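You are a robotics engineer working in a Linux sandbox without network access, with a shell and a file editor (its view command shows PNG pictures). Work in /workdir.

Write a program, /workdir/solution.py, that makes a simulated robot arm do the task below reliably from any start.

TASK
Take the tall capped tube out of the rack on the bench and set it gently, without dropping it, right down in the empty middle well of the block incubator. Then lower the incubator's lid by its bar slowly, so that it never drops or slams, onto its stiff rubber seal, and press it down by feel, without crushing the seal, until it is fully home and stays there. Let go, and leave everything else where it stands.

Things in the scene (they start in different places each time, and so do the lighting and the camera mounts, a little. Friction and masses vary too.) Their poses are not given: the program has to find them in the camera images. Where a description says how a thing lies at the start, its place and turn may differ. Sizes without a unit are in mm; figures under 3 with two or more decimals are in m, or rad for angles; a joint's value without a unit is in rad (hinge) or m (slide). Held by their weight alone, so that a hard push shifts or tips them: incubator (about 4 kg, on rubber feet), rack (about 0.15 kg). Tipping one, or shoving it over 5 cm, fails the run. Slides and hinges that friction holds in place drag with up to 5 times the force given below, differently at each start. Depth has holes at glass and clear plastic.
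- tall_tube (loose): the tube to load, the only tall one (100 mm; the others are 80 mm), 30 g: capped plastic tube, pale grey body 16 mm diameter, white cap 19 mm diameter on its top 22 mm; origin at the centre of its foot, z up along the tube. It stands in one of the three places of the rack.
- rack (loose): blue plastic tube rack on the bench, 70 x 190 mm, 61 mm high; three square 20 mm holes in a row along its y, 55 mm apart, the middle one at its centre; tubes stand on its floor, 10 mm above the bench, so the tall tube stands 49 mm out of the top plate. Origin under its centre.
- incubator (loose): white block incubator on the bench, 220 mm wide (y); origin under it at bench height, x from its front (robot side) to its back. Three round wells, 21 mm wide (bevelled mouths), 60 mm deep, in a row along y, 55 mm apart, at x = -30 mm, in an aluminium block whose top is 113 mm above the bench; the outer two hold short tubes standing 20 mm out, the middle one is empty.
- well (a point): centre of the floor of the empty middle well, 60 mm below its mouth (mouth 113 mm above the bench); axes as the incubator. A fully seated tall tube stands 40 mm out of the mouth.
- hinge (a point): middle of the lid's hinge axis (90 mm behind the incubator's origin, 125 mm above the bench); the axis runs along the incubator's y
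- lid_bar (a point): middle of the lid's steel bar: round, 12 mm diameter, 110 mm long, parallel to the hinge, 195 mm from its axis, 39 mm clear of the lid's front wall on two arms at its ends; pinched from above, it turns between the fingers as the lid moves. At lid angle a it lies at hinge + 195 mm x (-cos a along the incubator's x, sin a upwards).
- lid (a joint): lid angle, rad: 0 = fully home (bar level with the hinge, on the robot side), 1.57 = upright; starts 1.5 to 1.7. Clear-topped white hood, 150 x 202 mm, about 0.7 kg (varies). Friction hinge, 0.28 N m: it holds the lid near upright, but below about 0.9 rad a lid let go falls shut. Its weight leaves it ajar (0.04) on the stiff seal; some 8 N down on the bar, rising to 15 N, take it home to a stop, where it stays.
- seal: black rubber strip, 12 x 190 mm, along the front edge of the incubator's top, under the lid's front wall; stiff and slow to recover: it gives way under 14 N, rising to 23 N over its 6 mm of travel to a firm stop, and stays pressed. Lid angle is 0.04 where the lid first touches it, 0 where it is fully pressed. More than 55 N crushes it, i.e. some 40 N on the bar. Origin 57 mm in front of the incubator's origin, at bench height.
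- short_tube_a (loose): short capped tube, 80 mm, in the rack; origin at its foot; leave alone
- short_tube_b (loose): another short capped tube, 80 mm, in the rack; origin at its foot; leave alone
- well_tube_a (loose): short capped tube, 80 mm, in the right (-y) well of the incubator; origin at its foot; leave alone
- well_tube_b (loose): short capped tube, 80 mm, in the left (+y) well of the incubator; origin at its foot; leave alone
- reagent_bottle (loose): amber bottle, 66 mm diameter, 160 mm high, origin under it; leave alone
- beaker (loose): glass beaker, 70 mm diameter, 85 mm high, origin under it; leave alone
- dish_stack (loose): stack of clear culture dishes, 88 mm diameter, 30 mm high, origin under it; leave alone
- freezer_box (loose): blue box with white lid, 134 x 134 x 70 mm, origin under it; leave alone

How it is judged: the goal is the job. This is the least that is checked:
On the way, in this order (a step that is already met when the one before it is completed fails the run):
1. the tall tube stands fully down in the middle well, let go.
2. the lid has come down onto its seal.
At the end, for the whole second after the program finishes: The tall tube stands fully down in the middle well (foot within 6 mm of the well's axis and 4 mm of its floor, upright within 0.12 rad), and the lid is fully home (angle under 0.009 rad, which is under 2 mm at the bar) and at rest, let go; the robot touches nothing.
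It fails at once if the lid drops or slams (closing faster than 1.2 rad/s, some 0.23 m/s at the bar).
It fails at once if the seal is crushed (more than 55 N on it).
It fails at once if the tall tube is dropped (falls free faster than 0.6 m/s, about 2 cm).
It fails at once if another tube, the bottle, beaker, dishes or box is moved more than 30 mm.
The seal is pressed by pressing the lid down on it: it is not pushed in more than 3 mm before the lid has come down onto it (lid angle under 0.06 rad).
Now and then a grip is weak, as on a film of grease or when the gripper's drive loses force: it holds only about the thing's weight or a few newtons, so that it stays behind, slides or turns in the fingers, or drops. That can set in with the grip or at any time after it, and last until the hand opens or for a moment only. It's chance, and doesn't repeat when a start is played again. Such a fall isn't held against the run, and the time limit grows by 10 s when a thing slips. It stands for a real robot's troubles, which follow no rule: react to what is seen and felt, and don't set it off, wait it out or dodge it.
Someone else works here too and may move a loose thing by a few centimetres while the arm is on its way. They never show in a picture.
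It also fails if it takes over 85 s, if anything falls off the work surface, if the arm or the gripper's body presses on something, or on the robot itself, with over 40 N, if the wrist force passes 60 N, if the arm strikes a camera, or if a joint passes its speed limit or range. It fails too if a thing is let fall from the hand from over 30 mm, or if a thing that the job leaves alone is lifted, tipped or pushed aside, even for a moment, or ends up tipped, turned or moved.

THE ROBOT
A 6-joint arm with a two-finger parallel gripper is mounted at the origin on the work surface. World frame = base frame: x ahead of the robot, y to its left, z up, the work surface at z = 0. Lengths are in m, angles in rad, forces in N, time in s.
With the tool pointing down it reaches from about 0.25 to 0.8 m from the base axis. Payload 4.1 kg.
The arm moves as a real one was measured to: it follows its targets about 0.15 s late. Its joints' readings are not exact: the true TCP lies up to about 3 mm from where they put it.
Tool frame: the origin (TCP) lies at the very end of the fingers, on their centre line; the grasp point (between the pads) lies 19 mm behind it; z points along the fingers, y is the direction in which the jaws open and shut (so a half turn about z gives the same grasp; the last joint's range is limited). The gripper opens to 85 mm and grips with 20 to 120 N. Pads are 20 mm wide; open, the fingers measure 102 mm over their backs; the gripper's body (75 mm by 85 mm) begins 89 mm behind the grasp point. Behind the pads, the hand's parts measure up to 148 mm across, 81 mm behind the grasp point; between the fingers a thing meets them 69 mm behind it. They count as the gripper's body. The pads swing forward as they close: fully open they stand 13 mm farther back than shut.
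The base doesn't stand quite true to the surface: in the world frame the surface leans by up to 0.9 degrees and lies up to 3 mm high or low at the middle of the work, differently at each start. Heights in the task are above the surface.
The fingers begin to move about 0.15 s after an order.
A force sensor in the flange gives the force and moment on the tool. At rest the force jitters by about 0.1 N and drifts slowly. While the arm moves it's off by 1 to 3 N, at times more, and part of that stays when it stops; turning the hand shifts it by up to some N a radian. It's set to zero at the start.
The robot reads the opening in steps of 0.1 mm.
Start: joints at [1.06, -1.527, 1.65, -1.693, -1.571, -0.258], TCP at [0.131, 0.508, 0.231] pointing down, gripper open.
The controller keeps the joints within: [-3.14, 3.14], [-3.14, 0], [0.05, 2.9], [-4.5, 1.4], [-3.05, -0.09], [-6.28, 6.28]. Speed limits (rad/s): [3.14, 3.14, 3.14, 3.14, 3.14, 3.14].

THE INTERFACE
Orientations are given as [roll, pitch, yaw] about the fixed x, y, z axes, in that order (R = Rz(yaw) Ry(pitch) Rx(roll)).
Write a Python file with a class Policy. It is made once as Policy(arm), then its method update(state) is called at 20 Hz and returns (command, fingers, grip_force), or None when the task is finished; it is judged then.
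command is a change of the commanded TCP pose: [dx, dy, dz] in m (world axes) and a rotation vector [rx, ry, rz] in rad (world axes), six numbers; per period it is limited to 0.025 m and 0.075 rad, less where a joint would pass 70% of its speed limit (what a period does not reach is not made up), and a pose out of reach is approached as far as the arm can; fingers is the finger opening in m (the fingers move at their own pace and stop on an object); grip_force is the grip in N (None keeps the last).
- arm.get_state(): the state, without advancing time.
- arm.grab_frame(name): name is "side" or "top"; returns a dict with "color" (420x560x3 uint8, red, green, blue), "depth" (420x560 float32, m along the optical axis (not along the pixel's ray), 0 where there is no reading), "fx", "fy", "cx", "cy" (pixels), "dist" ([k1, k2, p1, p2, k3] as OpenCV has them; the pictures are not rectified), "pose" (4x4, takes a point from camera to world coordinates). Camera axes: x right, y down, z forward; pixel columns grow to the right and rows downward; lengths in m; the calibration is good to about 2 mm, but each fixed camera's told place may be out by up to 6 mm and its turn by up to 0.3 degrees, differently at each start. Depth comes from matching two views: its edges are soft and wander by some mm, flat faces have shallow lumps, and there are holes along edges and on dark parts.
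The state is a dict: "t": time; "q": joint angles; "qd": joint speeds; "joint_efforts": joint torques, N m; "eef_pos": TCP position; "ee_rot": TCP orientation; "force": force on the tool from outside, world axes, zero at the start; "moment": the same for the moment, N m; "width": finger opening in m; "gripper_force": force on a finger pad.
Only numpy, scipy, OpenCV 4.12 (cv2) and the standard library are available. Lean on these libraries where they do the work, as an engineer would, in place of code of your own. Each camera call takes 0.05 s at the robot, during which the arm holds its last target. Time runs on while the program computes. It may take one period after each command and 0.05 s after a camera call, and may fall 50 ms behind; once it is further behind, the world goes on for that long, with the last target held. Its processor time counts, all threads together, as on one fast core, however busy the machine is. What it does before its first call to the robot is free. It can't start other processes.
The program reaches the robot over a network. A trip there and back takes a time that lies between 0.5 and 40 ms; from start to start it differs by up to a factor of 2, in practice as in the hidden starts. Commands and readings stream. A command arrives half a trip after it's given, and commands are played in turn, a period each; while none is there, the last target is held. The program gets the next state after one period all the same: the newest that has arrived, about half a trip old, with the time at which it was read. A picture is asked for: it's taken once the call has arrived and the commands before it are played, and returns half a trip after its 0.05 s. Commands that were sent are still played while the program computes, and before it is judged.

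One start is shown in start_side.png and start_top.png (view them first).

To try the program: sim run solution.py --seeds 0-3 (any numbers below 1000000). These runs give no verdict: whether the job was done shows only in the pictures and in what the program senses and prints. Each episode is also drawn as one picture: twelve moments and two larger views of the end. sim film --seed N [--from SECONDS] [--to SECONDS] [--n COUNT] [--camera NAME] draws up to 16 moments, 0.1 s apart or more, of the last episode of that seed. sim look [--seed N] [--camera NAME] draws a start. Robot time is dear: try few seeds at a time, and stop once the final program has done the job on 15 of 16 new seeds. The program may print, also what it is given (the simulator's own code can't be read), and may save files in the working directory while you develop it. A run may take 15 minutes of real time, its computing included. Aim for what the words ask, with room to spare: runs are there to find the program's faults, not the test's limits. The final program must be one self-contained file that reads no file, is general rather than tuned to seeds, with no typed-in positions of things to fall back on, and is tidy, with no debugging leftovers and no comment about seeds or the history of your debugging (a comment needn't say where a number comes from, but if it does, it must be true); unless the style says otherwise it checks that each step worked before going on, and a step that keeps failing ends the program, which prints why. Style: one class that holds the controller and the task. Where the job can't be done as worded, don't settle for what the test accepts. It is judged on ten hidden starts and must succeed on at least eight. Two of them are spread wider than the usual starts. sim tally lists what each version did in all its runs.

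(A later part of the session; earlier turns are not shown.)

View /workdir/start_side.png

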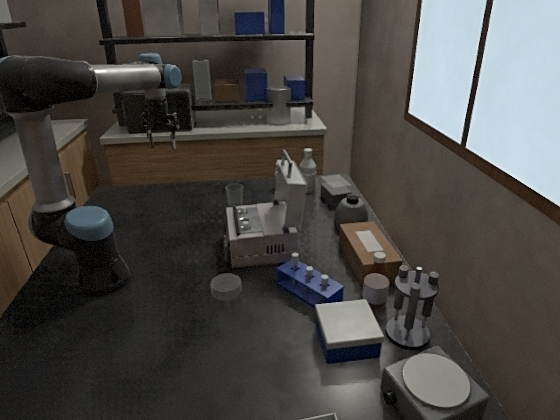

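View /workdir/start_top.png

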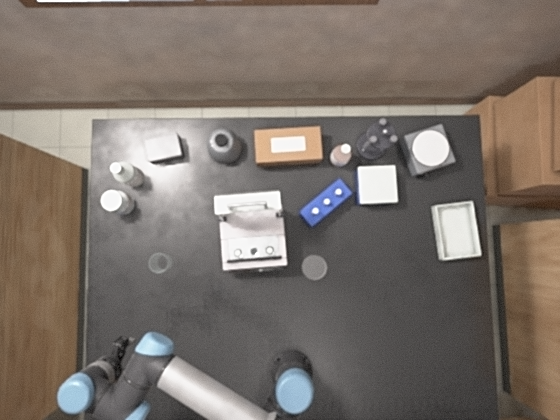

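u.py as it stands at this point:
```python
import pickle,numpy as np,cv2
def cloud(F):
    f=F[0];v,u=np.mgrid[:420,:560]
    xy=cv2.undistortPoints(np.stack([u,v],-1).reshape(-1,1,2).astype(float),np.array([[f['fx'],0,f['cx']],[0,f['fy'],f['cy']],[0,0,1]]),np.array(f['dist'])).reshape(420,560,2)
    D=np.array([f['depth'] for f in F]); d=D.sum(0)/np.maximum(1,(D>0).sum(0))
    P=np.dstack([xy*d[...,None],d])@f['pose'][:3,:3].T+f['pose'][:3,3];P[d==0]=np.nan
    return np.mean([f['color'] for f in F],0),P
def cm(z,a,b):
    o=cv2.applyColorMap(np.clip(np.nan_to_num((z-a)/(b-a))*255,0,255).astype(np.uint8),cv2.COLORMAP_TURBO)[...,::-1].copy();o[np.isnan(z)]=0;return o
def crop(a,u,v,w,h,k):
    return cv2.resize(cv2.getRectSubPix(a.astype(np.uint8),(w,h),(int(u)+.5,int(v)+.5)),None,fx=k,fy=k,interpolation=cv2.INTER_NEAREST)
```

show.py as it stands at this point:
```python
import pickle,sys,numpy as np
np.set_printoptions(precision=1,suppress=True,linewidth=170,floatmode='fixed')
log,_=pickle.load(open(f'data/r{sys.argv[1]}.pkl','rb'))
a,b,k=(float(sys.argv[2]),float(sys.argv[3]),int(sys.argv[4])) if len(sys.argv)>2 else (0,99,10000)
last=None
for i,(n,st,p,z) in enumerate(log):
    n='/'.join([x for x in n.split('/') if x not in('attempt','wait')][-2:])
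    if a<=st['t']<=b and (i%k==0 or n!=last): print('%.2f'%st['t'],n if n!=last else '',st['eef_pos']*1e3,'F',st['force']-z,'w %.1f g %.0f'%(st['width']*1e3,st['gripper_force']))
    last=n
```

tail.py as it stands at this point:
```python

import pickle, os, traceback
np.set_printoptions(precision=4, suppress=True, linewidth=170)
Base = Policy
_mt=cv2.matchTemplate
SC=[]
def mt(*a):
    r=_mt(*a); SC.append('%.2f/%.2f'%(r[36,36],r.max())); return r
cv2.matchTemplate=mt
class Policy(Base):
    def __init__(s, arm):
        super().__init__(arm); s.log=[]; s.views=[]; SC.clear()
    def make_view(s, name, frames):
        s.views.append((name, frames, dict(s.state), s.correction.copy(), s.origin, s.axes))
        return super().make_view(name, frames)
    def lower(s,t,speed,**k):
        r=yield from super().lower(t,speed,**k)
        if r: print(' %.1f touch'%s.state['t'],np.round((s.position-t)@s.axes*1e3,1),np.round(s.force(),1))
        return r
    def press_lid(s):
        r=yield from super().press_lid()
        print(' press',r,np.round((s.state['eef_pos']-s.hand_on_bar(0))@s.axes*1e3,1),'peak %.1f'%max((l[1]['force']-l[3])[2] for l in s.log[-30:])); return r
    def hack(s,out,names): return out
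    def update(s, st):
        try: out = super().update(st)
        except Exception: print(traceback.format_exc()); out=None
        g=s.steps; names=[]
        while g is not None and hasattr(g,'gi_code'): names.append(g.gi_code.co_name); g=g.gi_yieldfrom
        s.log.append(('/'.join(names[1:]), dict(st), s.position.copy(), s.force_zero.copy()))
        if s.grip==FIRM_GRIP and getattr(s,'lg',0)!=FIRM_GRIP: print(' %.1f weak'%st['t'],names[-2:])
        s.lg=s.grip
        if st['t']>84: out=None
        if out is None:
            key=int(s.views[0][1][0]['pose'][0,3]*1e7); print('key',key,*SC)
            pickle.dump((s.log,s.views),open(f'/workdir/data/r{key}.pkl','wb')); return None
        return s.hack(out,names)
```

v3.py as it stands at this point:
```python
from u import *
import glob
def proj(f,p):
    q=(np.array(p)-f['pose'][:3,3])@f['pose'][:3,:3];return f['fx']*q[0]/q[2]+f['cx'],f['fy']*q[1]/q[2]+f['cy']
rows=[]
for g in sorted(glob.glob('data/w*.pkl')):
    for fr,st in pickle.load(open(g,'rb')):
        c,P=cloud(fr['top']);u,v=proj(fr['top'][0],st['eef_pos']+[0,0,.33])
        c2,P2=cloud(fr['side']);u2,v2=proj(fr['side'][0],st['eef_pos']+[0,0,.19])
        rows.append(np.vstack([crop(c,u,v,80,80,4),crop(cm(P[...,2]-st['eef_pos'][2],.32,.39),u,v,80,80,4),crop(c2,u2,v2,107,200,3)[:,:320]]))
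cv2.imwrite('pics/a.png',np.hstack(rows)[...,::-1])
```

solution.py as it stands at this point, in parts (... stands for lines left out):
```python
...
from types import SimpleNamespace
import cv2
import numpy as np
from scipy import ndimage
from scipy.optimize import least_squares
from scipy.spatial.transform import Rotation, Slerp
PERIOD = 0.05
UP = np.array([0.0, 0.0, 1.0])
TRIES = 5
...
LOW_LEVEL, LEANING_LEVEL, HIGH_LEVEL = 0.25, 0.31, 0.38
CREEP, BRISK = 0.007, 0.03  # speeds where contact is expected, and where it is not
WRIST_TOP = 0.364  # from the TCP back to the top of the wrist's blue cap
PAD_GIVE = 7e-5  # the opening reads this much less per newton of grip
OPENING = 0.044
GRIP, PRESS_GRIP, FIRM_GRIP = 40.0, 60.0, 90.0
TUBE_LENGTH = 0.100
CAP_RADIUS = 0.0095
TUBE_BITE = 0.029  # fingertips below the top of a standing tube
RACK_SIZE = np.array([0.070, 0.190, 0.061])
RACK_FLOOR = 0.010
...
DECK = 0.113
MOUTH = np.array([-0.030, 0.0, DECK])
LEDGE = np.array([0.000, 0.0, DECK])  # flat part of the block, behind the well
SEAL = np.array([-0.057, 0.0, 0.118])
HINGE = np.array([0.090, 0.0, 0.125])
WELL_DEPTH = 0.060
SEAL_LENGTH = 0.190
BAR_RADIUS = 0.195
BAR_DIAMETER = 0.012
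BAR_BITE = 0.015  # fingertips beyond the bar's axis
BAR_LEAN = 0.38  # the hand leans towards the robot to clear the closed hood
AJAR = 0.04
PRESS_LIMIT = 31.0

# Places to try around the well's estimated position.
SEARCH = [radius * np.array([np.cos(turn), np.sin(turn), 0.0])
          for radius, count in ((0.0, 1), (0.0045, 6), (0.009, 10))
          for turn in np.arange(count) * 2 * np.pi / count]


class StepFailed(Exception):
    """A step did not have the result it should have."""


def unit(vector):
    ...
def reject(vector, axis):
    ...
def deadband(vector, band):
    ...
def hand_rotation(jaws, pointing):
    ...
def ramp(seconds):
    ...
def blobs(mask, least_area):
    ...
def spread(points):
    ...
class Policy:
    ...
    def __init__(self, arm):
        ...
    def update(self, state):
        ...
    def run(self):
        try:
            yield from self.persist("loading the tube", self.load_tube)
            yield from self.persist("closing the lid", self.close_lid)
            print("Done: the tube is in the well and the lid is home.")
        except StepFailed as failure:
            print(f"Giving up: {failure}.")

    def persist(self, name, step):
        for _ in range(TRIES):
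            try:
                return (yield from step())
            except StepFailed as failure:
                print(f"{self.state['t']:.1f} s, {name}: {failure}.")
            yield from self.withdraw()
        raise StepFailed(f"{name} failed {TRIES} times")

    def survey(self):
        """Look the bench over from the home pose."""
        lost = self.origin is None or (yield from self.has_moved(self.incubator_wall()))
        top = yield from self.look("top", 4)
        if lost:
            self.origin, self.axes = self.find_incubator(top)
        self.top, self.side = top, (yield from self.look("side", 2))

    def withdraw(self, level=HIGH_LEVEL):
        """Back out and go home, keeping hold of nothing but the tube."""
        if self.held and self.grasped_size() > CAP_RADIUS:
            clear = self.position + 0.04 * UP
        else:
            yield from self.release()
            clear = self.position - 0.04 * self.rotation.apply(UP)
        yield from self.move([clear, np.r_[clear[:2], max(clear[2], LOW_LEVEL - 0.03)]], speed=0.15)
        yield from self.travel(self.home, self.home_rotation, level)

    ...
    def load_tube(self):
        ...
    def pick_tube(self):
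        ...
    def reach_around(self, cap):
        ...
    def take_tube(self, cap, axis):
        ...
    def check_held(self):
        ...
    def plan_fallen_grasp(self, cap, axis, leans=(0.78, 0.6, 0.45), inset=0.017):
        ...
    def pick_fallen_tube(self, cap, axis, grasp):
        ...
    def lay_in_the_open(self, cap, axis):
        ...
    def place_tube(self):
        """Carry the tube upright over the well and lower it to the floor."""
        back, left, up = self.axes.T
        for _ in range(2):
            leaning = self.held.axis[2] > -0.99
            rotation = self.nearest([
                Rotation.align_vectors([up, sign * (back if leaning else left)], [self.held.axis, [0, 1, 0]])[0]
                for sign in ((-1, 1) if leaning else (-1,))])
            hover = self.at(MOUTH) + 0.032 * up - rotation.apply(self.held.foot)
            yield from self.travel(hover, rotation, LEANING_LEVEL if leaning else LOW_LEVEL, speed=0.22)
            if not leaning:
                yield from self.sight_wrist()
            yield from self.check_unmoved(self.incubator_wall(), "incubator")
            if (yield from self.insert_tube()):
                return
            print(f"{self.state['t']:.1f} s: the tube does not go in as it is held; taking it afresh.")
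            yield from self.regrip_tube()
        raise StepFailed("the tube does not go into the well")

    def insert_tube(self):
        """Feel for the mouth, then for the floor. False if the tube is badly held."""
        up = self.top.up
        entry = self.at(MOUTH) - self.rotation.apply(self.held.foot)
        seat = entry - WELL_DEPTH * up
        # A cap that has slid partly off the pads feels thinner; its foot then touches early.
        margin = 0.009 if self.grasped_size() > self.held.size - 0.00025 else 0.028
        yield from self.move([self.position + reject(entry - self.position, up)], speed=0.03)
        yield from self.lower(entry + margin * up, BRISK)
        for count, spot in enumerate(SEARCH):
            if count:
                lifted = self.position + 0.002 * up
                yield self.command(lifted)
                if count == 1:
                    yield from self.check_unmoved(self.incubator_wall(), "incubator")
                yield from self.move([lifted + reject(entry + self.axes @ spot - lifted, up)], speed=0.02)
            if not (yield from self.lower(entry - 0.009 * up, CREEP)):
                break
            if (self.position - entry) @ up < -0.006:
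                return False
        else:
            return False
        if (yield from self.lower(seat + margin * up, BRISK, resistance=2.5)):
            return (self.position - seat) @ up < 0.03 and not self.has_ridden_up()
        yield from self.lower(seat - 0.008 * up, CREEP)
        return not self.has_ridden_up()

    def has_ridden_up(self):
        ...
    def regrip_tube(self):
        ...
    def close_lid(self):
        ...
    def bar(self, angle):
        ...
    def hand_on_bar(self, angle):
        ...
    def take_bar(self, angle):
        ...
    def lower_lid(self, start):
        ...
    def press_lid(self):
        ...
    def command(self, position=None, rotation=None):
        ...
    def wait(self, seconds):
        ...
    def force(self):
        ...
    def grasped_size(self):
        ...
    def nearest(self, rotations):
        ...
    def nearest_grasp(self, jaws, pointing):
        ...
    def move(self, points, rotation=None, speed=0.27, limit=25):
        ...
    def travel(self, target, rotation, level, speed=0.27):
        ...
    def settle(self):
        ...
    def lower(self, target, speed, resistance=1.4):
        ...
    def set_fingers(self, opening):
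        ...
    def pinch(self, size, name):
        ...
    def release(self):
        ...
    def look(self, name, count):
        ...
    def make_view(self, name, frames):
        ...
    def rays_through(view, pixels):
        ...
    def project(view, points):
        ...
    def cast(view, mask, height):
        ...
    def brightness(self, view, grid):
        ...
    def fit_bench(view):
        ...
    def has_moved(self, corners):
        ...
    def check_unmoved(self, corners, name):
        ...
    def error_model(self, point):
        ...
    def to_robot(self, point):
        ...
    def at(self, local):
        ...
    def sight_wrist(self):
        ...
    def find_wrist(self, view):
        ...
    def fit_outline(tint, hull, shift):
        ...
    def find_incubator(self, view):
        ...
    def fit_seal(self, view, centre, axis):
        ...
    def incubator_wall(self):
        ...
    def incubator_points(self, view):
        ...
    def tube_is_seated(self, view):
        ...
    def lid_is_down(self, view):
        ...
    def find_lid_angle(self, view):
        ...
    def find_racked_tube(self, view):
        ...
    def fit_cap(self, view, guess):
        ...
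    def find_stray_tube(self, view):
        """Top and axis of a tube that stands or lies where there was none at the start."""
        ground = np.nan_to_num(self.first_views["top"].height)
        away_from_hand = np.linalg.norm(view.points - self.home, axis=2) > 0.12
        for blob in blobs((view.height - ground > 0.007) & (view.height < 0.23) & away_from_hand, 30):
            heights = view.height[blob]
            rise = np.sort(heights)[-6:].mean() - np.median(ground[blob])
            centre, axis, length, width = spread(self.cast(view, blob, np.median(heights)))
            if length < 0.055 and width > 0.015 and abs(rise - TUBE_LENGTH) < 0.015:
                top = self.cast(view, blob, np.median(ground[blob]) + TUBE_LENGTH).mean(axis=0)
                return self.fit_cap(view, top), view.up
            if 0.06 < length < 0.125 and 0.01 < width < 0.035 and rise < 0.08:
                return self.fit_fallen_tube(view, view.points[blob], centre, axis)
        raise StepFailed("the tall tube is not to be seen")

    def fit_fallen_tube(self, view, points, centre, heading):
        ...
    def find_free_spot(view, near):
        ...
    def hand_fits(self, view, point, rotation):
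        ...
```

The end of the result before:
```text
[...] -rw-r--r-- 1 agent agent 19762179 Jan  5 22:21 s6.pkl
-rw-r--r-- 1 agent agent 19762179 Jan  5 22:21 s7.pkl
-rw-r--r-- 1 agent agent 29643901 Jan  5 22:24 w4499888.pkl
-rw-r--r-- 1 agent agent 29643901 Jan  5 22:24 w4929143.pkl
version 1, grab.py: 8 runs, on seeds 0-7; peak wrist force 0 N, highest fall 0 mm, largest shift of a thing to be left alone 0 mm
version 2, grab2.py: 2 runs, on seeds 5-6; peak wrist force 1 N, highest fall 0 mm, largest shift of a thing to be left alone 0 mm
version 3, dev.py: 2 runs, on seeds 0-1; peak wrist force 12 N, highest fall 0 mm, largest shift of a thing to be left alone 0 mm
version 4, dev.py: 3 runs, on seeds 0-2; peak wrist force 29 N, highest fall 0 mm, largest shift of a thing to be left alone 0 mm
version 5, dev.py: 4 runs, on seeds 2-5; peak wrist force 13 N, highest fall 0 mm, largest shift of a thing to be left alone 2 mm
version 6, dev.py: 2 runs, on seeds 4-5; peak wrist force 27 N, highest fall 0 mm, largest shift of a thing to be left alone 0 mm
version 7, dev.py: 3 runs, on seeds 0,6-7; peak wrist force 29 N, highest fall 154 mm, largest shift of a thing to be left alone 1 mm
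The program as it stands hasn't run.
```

```bash
cd /workdir; rm data/r4258560.pkl; cat > ed3.py <<'E'
s=open('solution.py').read()
def rep(a,b):
    global s
    assert s.count(a)==1,a
    s=s.replace(a,b)
a=s.index('        ground = np.nan_to_num(self.first_views');b=s.index('        raise StepFailed("the tall tube is not to be seen")')
s=s[:a]+'''        ground = ndimage.maximum_filter(np.nan_to_num(self.first_views["top"].height), 3)
        radius = np.linalg.norm(view.points[..., :2], axis=2)
        in_reach = (radius > 0.25) & (radius < 0.78) & (view.height > 0) & (view.height < 0.23)
        not_robot = (view.points[..., 0] > 0.05) & (np.linalg.norm(view.points - self.home, axis=2) > 0.12)
        risen = ndimage.binary_opening((view.height - ground > 0.006) & in_reach & not_robot)
        for blob in blobs(risen, 20):
            rises = np.sort((view.height - ground)[blob])
            centre, axis, length, width = spread(self.cast(view, blob, np.median(view.height[blob])))
            if 0.06 < length < 0.125 and 0.01 < width < 0.035 and np.median(rises) < 0.045:
                return self.fit_fallen_tube(view, view.points[blob], centre, axis)
            if length < 0.055 and width > 0.012 and abs(rises[-6:].mean() - TUBE_LENGTH) < 0.015:
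                top = self.cast(view, blob, np.median(ground[blob]) + TUBE_LENGTH).mean(axis=0)
                return self.fit_cap(view, top), view.up
'''+s[b:]
rep('self.load_tube)','self.load_tube, LEANING_LEVEL)')
rep('self.close_lid)','self.close_lid, HIGH_LEVEL)')
rep('def persist(self, name, step):\n','def persist(self, name, step, level):\n        """Try a step; after a failure go home at the given level and start it afresh."""\n')
rep('''            yield from self.withdraw()
''','''            if np.linalg.norm(self.position - self.home) > 0.005:
                yield from self.withdraw(level)
''')
rep('def withdraw(self, level=HIGH_LEVEL)','def withdraw(self, level)')
rep('for sign in ((-1, 1) if leaning else (-1,))])','for sign in (-1, 1)])')
rep('''                    yield from self.check_unmoved(self.incubator_wall(), "incubator")
                yield from self.move([lifted + reject(entry + self.axes @ spot - lifted, up)], speed=0.02)''',
'''                    yield from self.check_unmoved(self.incubator_wall(), "incubator")
                yield from self.move([lifted + reject(entry + pattern.apply(spot) - lifted, up)], speed=0.02)''')
rep('''            if count:
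                lifted''','''            if count == 1:
                pushed_x, pushed_y, _ = self.force()
                pattern = Rotation.from_euler("z", np.arctan2(pushed_y, pushed_x))
            if count:
                lifted''')
rep('''# Places to try around the well's estimated position.''','''# Places to try around the well's estimated position; +x is the way its bevel pushes the tube.''')
rep('''          for turn in np.arange(count) * 2 * np.pi / count]''','''          for turn in sorted(np.linspace(-np.pi, np.pi, count, endpoint=False), key=abs)]''')
open('solution.py','w').write(s)
s=open('tail.py').read()
rep("        s.views.append((name, frames,","        D=np.array([f['depth'] for f in frames]);m=dict(frames[0],depth=(D.sum(0)/np.maximum(1,(D>0).sum(0))).astype(np.float32))\n        s.views.append((name, [m],")
rep("    def hack(s","""    def find_stray_tube(s,v):
        pickle.dump((s.log,s.views[:2]+s.views[-2:]),open('/workdir/data/stray%d_%d.pkl'%(v.eye[0]*1e7,s.state['t']),'wb'))
        r=super().find_stray_tube(v); print(' stray',*r); return r
    def hack(s""")
rep("pickle.dump((s.log,s.views),","pickle.dump((s.log,s.views[:34]),")
open('tail.py','w').write(s)
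E
python3 ed3.py
cat > off3.py <<'E'
from solution import *
import solution,pickle,glob
from u import crop
np.set_printoptions(precision=3,suppress=True)
class A:
    def get_state(s): return st0
def drive(g):
    try:
        while 1: next(g)
    except StopIteration as e: return e.value
L=[]
for f in sorted(glob.glob('data/r*.pkl')):
    log,views=pickle.load(open(f,'rb'));st0=log[0][1];p=Policy(A())
    V=[p.make_view(v[0],v[1]) for v in views];p.top,p.side=V[:2];p.origin,p.axes=p.find_incubator(V[0])
    for v,w in list(zip(V,views))[2:]:
        if w[0]=='top' and np.linalg.norm(w[2]['eef_pos']-p.home)<.04 and w[2]['t']<45:
            l=p.incubator_points(v)-MOUTH;h=np.sort(l[np.hypot(l[:,0],l[:,1])<.012,2])[-6:].mean()
            try: r=p.find_stray_tube(v)
            except StepFailed: r=None
            print(f,'%.1f'%(h*1e3),r); last=v
    L.append(crop(last.color,*p.project(last,p.origin+[0,0,.1]),80,80,4))
    # shifted pictures stand in for a moved rack / incubator
    for i,c in((3,p.find_racked_tube(V[0])[2]),(4,p.find_racked_tube(V[0])[2]),(6,p.incubator_wall())):
        if views[i][0]!='side': continue
        out=[]
        for sh in((0,0),(2,0),(4,0),(0,3),(8,8)):
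            p.arm.grab_frame=lambda n:dict(views[i][1][0],color=np.roll(views[i][1][0]['color'],sh,(0,1)));out.append(int(drive(p.has_moved(c))))
        print('  moved',i,out)
cv2.imwrite('pics/a.png',np.hstack(L[:6])[...,::-1])
E
python3 off3.py
```

View /workdir/pics/a.png

```text
data/r4470258.pkl 35.9 None
  moved 3 [0, 1, 1, 1, 1]
  moved 4 [0, 1, 1, 1, 1]
  moved 6 [0, 1, 1, 1, 1]
data/r4499888.pkl 37.9 None
data/r4499888.pkl 36.7 None
  moved 3 [0, 1, 1, 1, 1]
  moved 4 [0, 1, 1, 1, 1]
  moved 6 [0, 1, 1, 1, 1]
data/r4541036.pkl 38.4 None
data/r4541036.pkl 35.4 None
  moved 3 [0, 1, 1, 1, 1]
  moved 4 [0, 1, 1, 1, 1]
  moved 6 [0, 1, 1, 1, 1]
data/r4575122.pkl 35.1 None
data/r4575122.pkl 34.8 None
  moved 3 [0, 1, 1, 1, 1]
  moved 4 [0, 1, 1, 1, 1]
  moved 6 [0, 1, 1, 1, 1]
data/r4584899.pkl 37.3 None
  moved 3 [0, 1, 1, 1, 1]
  moved 4 [0, 1, 1, 1, 1]
  moved 6 [0, 1, 1, 1, 1]
```

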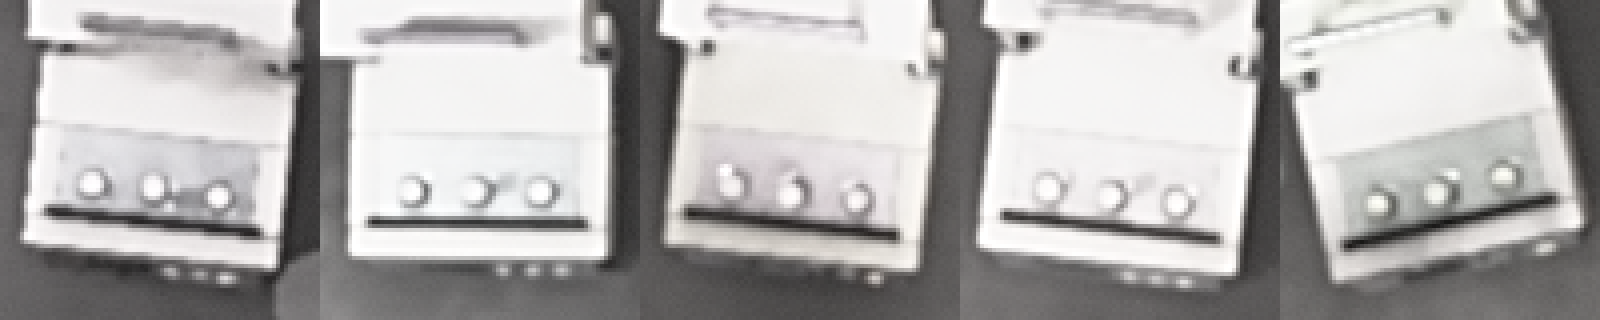

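```bash
cd /workdir; cat > hack2.py <<'E'
    def hack(s,out,names):
        if 'place_tube' in names and not hasattr(s,'t0'): s.t0=s.state['t']+1.0; print('drop at',s.t0)
        if hasattr(s,'t0') and 0<s.state['t']-s.t0<.3: return out[0],.024,out[2]
        return out
    def plan_fallen_grasp(s,*a,**k):
        if not hasattr(s,'once'): s.once=1; return None
        return super().plan_fallen_grasp(*a,**k)
E
cat > hack3.py <<'E'
    def insert_tube(s):
        if not hasattr(s,'once'): s.once=1; return False
        return (yield from super().insert_tube())
    def lower_lid(s,a):
        print('lid angle',a)
        yield from super().lower_lid(a)
        if a>1:
            while s.force()[2]<9: yield s.command(s.position-[0,0,.0002])
            raise StepFailed('forced')
E
cat solution.py tail.py hack2.py > dev.py; sim run dev.py --seeds 8-9; cat solution.py tail.py hack3.py > dev.py; sim run dev.py --seeds 10
```

```text
seed 8: ran (85.38 s)
  peaks (forces smoothed over 0.04 s; joint_speed as a share of its limit): {'wrist_N': 35.48, 'joint_speed': 0.63}
  printed:
    drop at 10.375
     10.6 weak ['travel', 'move']
    12.9 s, loading the tube: the tube slipped out of the fingers.
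     stray [ 0.7151 -0.087   0.0064] [ 0.5876  0.8092 -0.0048]
     28.2 touch [-0.6  0.3  1.2] [ 0.4 -0.1  4.6]
     35.9 touch [ 0.3 -0.3  5.9] [-2.3  4.4 17.5]
    43.1 s, loading the tube: the tall tube is not to be seen.
     52.4 touch [-0.6  0.3 32. ] [-1.7  0.2 34.1]
    52.4 s: the tube does not go in as it is held; taking it afresh.
    52.7 s, loading the tube: the hand met something on its way.
     66.4 touch [-0.6  0.4 32. ] [-1.4  0.5 33.9]
    66.4 s: the tube does not go in as it is held; taking it afresh.
    66.6 s, loading the tube: the hand met something on its way.
     80.3 touch [-0.8  0.1 32. ] [-1.6  0.3 33.9]
    80.3 s: the tube does not go in as it is held; taking it afresh.
    80.6 s, loading the tube: the hand met something on its way.
    key 4794749 0.91/0.91 0.83/0.83 0.95/0.95 0.95/0.95 0.94/0.94 0.98/0.98 0.41/0.41 0.98/0.98 0.41/0.41 0.98/0.98 0.42/0.42
seed 9: ran (85.33 s)
  peaks (forces smoothed over 0.04 s; joint_speed as a share of its limit): {'wrist_N': 33.04, 'joint_speed': 0.46}
  printed:
    drop at 10.8917
     11.1 weak ['travel', 'move']
    13.8 s, loading the tube: the tube slipped out of the fingers.
     stray [ 0.5877 -0.1916  0.0129] [-0.9208 -0.39    0.0102]
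     35.7 touch [ 0.  -0.   7.6] [-9.4 10.1 32.5]
    35.9 s, loading the tube: the hand met something on its way.
     52.4 touch [-0.1 -0.  29.4] [-1.7 -0.4 35.6]
    52.4 s: the tube does not go in as it is held; taking it afresh.
    52.6 s, loading the tube: the hand met something on its way.
     66.8 touch [-0.2 -0.1 29.4] [-1.5 -0.9 35.7]
    66.8 s: the tube does not go in as it is held; taking it afresh.
    67.0 s, loading the tube: the hand met something on its way.
     81.1 touch [-0.1 -0.  29.4] [-1.6  0.2 36. ]
    81.1 s: the tube does not go in as it is held; taking it afresh.
    81.3 s, loading the tube: the hand met something on its way.
    key 4653444 0.78/0.78 0.63/0.63 0.97/0.97 0.98/0.98 0.98/0.98 0.96/0.96 0.98/0.98 0.96/0.96 0.98/0.98 0.96/0.96
seed 8 drawn, picture: /workdir/pics/film_26_8.png
seed 9 drawn, picture: /workdir/pics/film_26_9.png
2 run
seed 10: ran (76.68 s)
  peaks (forces smoothed over 0.04 s; joint_speed as a share of its limit): {'wrist_N': 26.67, 'joint_speed': 0.56}
  printed:
    13.0 s: the tube does not go in as it is held; taking it afresh.
     20.2 touch [ 0.5 -0.1 50.4] [-0.4 -0.1  9.7]
     29.7 touch [-0.   0.1  9.1] [-0.6  0.   4.2]
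     35.1 touch [-4.3  0.   8.1] [-0.2 -0.3  5. ]
    lid angle 1.6370414406442495
    55.4 s, closing the lid: forced.
    lid angle 0.04
     press True [-1.2 -0.1 -0.9] peak 25.3
    Done: the tube is in the well and the lid is home.
    key 4920234 0.85/0.85 0.63/0.63 0.93/0.93 0.93/0.93 0.93/0.93 0.94/0.94 0.93/0.93 0.93/0.93 0.96/0.96 0.96/0.96 0.95/0.95
seed 10 drawn, picture: /workdir/pics/film_27_10.png
1 run
```

View /workdir/pics/film_26_8.png

```bash
cd /workdir; python3 show.py 4653444 12 37 10000;python3 show.py 4653444 35 36 1; ls data/stray*; cat > off4.py <<'E'
from solution import *
import pickle,glob
from u import crop,cm
class A:
    def get_state(s): return st0
L=[]
for f in sorted(glob.glob('data/stray*.pkl')):
    log,views=pickle.load(open(f,'rb'));st0=log[0][1];p=Policy(A())
    V=[p.make_view(v[0],v[1]) for v in views];v=V[2]
    try: c,a=p.find_stray_tube(v)
    except StepFailed: print(f,'none');continue
    u,w=p.project(v,c-.05*a);im=crop(v.color,u,w,60,60,7);print(f,c,a,(c-v.eye)@v.up+v.altitude)
    for P,col in((c,(255,0,0)),(c-.1*a,(0,255,0))): cv2.circle(im,tuple(((p.project(v,P)-[int(u),int(w)]+29.5)*7).astype(int)),3,col,-1)
    L.append(np.vstack([im,crop(cm(v.height,-.005,.04),u,w,60,60,7)]))
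cv2.imwrite('pics/a.png',np.hstack(L)[...,::-1])
E
python3 off4.py
```

View /workdir/pics/a.png

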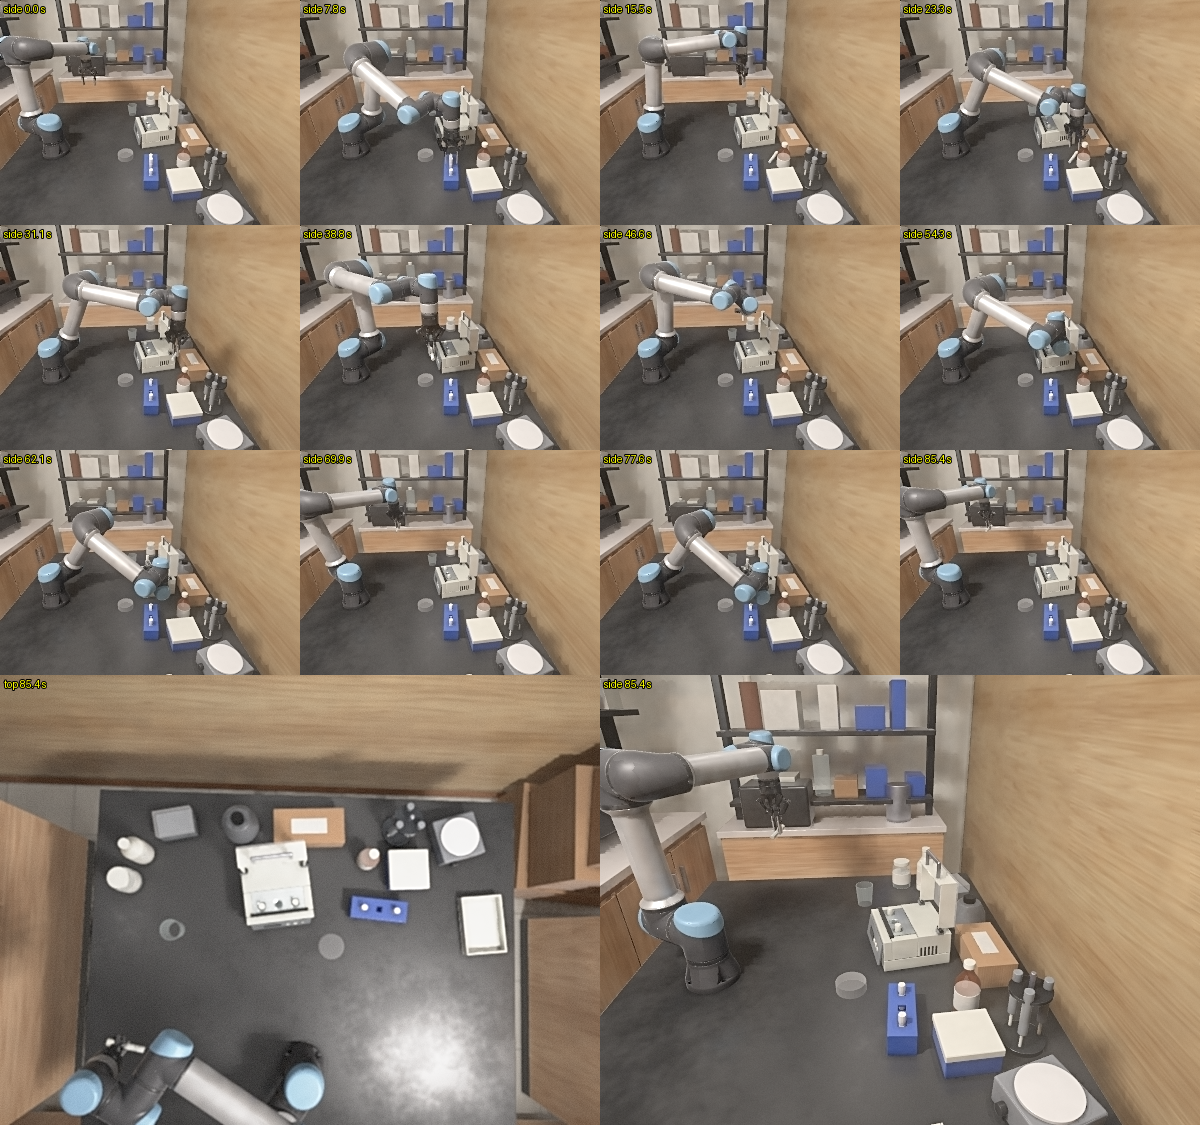

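```text
12.94 travel/settle [552.6  83.1 218.9] F [-2.9 -1.7  0.3] w 0.0 g 0
13.09 sight_wrist/look [552.6  83.1 217.2] F [0.0 0.0 0.0] w 0.0 g 0
13.35 has_moved/look [552.6  83.1 216.9] F [-0.2 -0.1  0.1] w 0.0 g 0
13.53 insert_tube/move [552.7  83.1 216.9] F [-0.3 -0.2  0.2] w 0.0 g 0
13.83 release/set_fingers [551.6  84.7 216.9] F [ 0.2 -0.2  0.1] w 0.0 g 0
14.58 withdraw/move [550.5  86.4 216.9] F [-0.0 -0.5 -0.1] w 44.0 g 0
15.18 travel/move [550.9  86.6 250.1] F [-0.1  0.1  0.3] w 44.0 g 0
18.53 travel/settle [131.3 508.3 233.4] F [2.2 1.8 0.2] w 44.0 g 0
18.73 has_moved/look [131.3 508.3 231.3] F [0.0 0.0 0.0] w 44.0 g 0
18.93 survey/look [131.3 508.3 231.2] F [-0.2  0.2  0.2] w 44.0 g 0
19.43 travel/move [131.3 508.3 231.2] F [-0.2  0.1  0.1] w 44.0 g 0
24.58 travel/settle [ 628.2 -172.2   70.9] F [-1.7 -1.8 -0.3] w 44.0 g 0
24.73 pick_fallen_tube/move [ 628.3 -172.2   69.7] F [0.0 0.0 0.0] w 44.0 g 0
25.78 pick_fallen_tube/settle [ 627.8 -172.5   22.9] F [-0.9 -0.4 -0.6] w 44.0 g 0
25.98 lower/lower [ 627.8 -172.5   19.8] F [0.0 0.0 0.0] w 44.0 g 0
28.58 pinch/set_fingers [ 627.7 -172.6    2.4] F [ 0.0  0.1 -0.3] w 44.0 g 0
29.18 take_tube/move [ 627.8 -172.8    1.5] F [-0.4 -0.5  1.9] w 12.3 g 41
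30.18 travel/move [ 628.4 -172.3   66.0] F [ 0.8  0.3 -0.2] w 12.3 g 41
33.08 travel/settle [ 326.7 -185.7   38.9] F [ 0.2 -0.4 -0.5] w 12.3 g 41
33.28 lower/lower [ 326.7 -185.7   36.4] F [0.0 0.0 0.0] w 12.3 g 41
35.68 withdraw/move [ 326.5 -186.1    3.8] F [-9.4 10.1 32.5] w 12.3 g 53
35.03  [ 326.5 -185.8    7.9] F [0.2 0.5 0.1] w 12.3 g 41
35.08  [ 326.5 -185.8    7.5] F [0.4 0.4 0.3] w 12.3 g 41
35.13  [ 326.5 -185.8    7.2] F [-0.3  0.5  0.3] w 12.3 g 41
35.18  [ 326.5 -185.8    6.8] F [-0.4  0.4  0.4] w 12.3 g 41
35.23  [ 326.4 -185.8    6.5] F [-0.2  0.5  0.2] w 12.3 g 41
35.28  [ 326.5 -185.8    6.1] F [-0.1  0.4  0.5] w 12.3 g 41
35.33  [ 326.5 -185.8    5.8] F [-0.6  0.5  0.2] w 12.3 g 41
35.38  [ 326.4 -185.8    5.4] F [-0.4  0.7  0.1] w 12.3 g 41
35.43  [ 326.4 -185.8    5.1] F [-0.6  0.7  0.1] w 12.3 g 41
35.48  [ 326.4 -185.8    4.7] F [-0.5  0.6  0.3] w 12.3 g 41
35.53  [ 326.4 -185.8    4.4] F [-0.5  0.2  0.6] w 12.3 g 41
35.58  [ 326.4 -185.8    4.0] F [-0.6  0.8  2.7] w 12.3 g 42
35.63  [ 326.5 -186.0    3.8] F [-5.6  6.2 20.2] w 12.3 g 48
35.68 withdraw/move [ 326.5 -186.1    3.8] F [-9.4 10.1 32.5] w 12.3 g 53
35.73  [ 326.6 -186.1    3.8] F [-9.5  9.8 30.3] w 12.3 g 52
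35.78  [ 326.5 -186.0    3.9] F [-6.1  6.7 17.3] w 12.3 g 46
35.83  [ 326.5 -186.0    4.0] F [-2.6  2.9  6.5] w 12.3 g 43
35.88  [ 326.5 -186.0    4.1] F [-0.5  0.3  0.2] w 12.3 g 41
35.93  [ 326.5 -186.0    4.3] F [-0.5  0.9  0.5] w 12.3 g 41
35.98  [ 326.5 -186.0    4.3] F [-0.8  1.0  0.2] w 12.3 g 41
data/stray4653444_19.pkl
data/stray4794749_18.pkl
data/stray4794749_43.pkl
data/stray4653444_19.pkl [ 0.58774654 -0.191561    0.01289703] [-0.92077521 -0.3899597   0.01022004] 0.007859391053064657
data/stray4794749_18.pkl [ 0.71512794 -0.08704012  0.00643852] [ 0.58756455  0.80916327 -0.0047651 ] 0.0059821027869708665
data/stray4794749_43.pkl none
```

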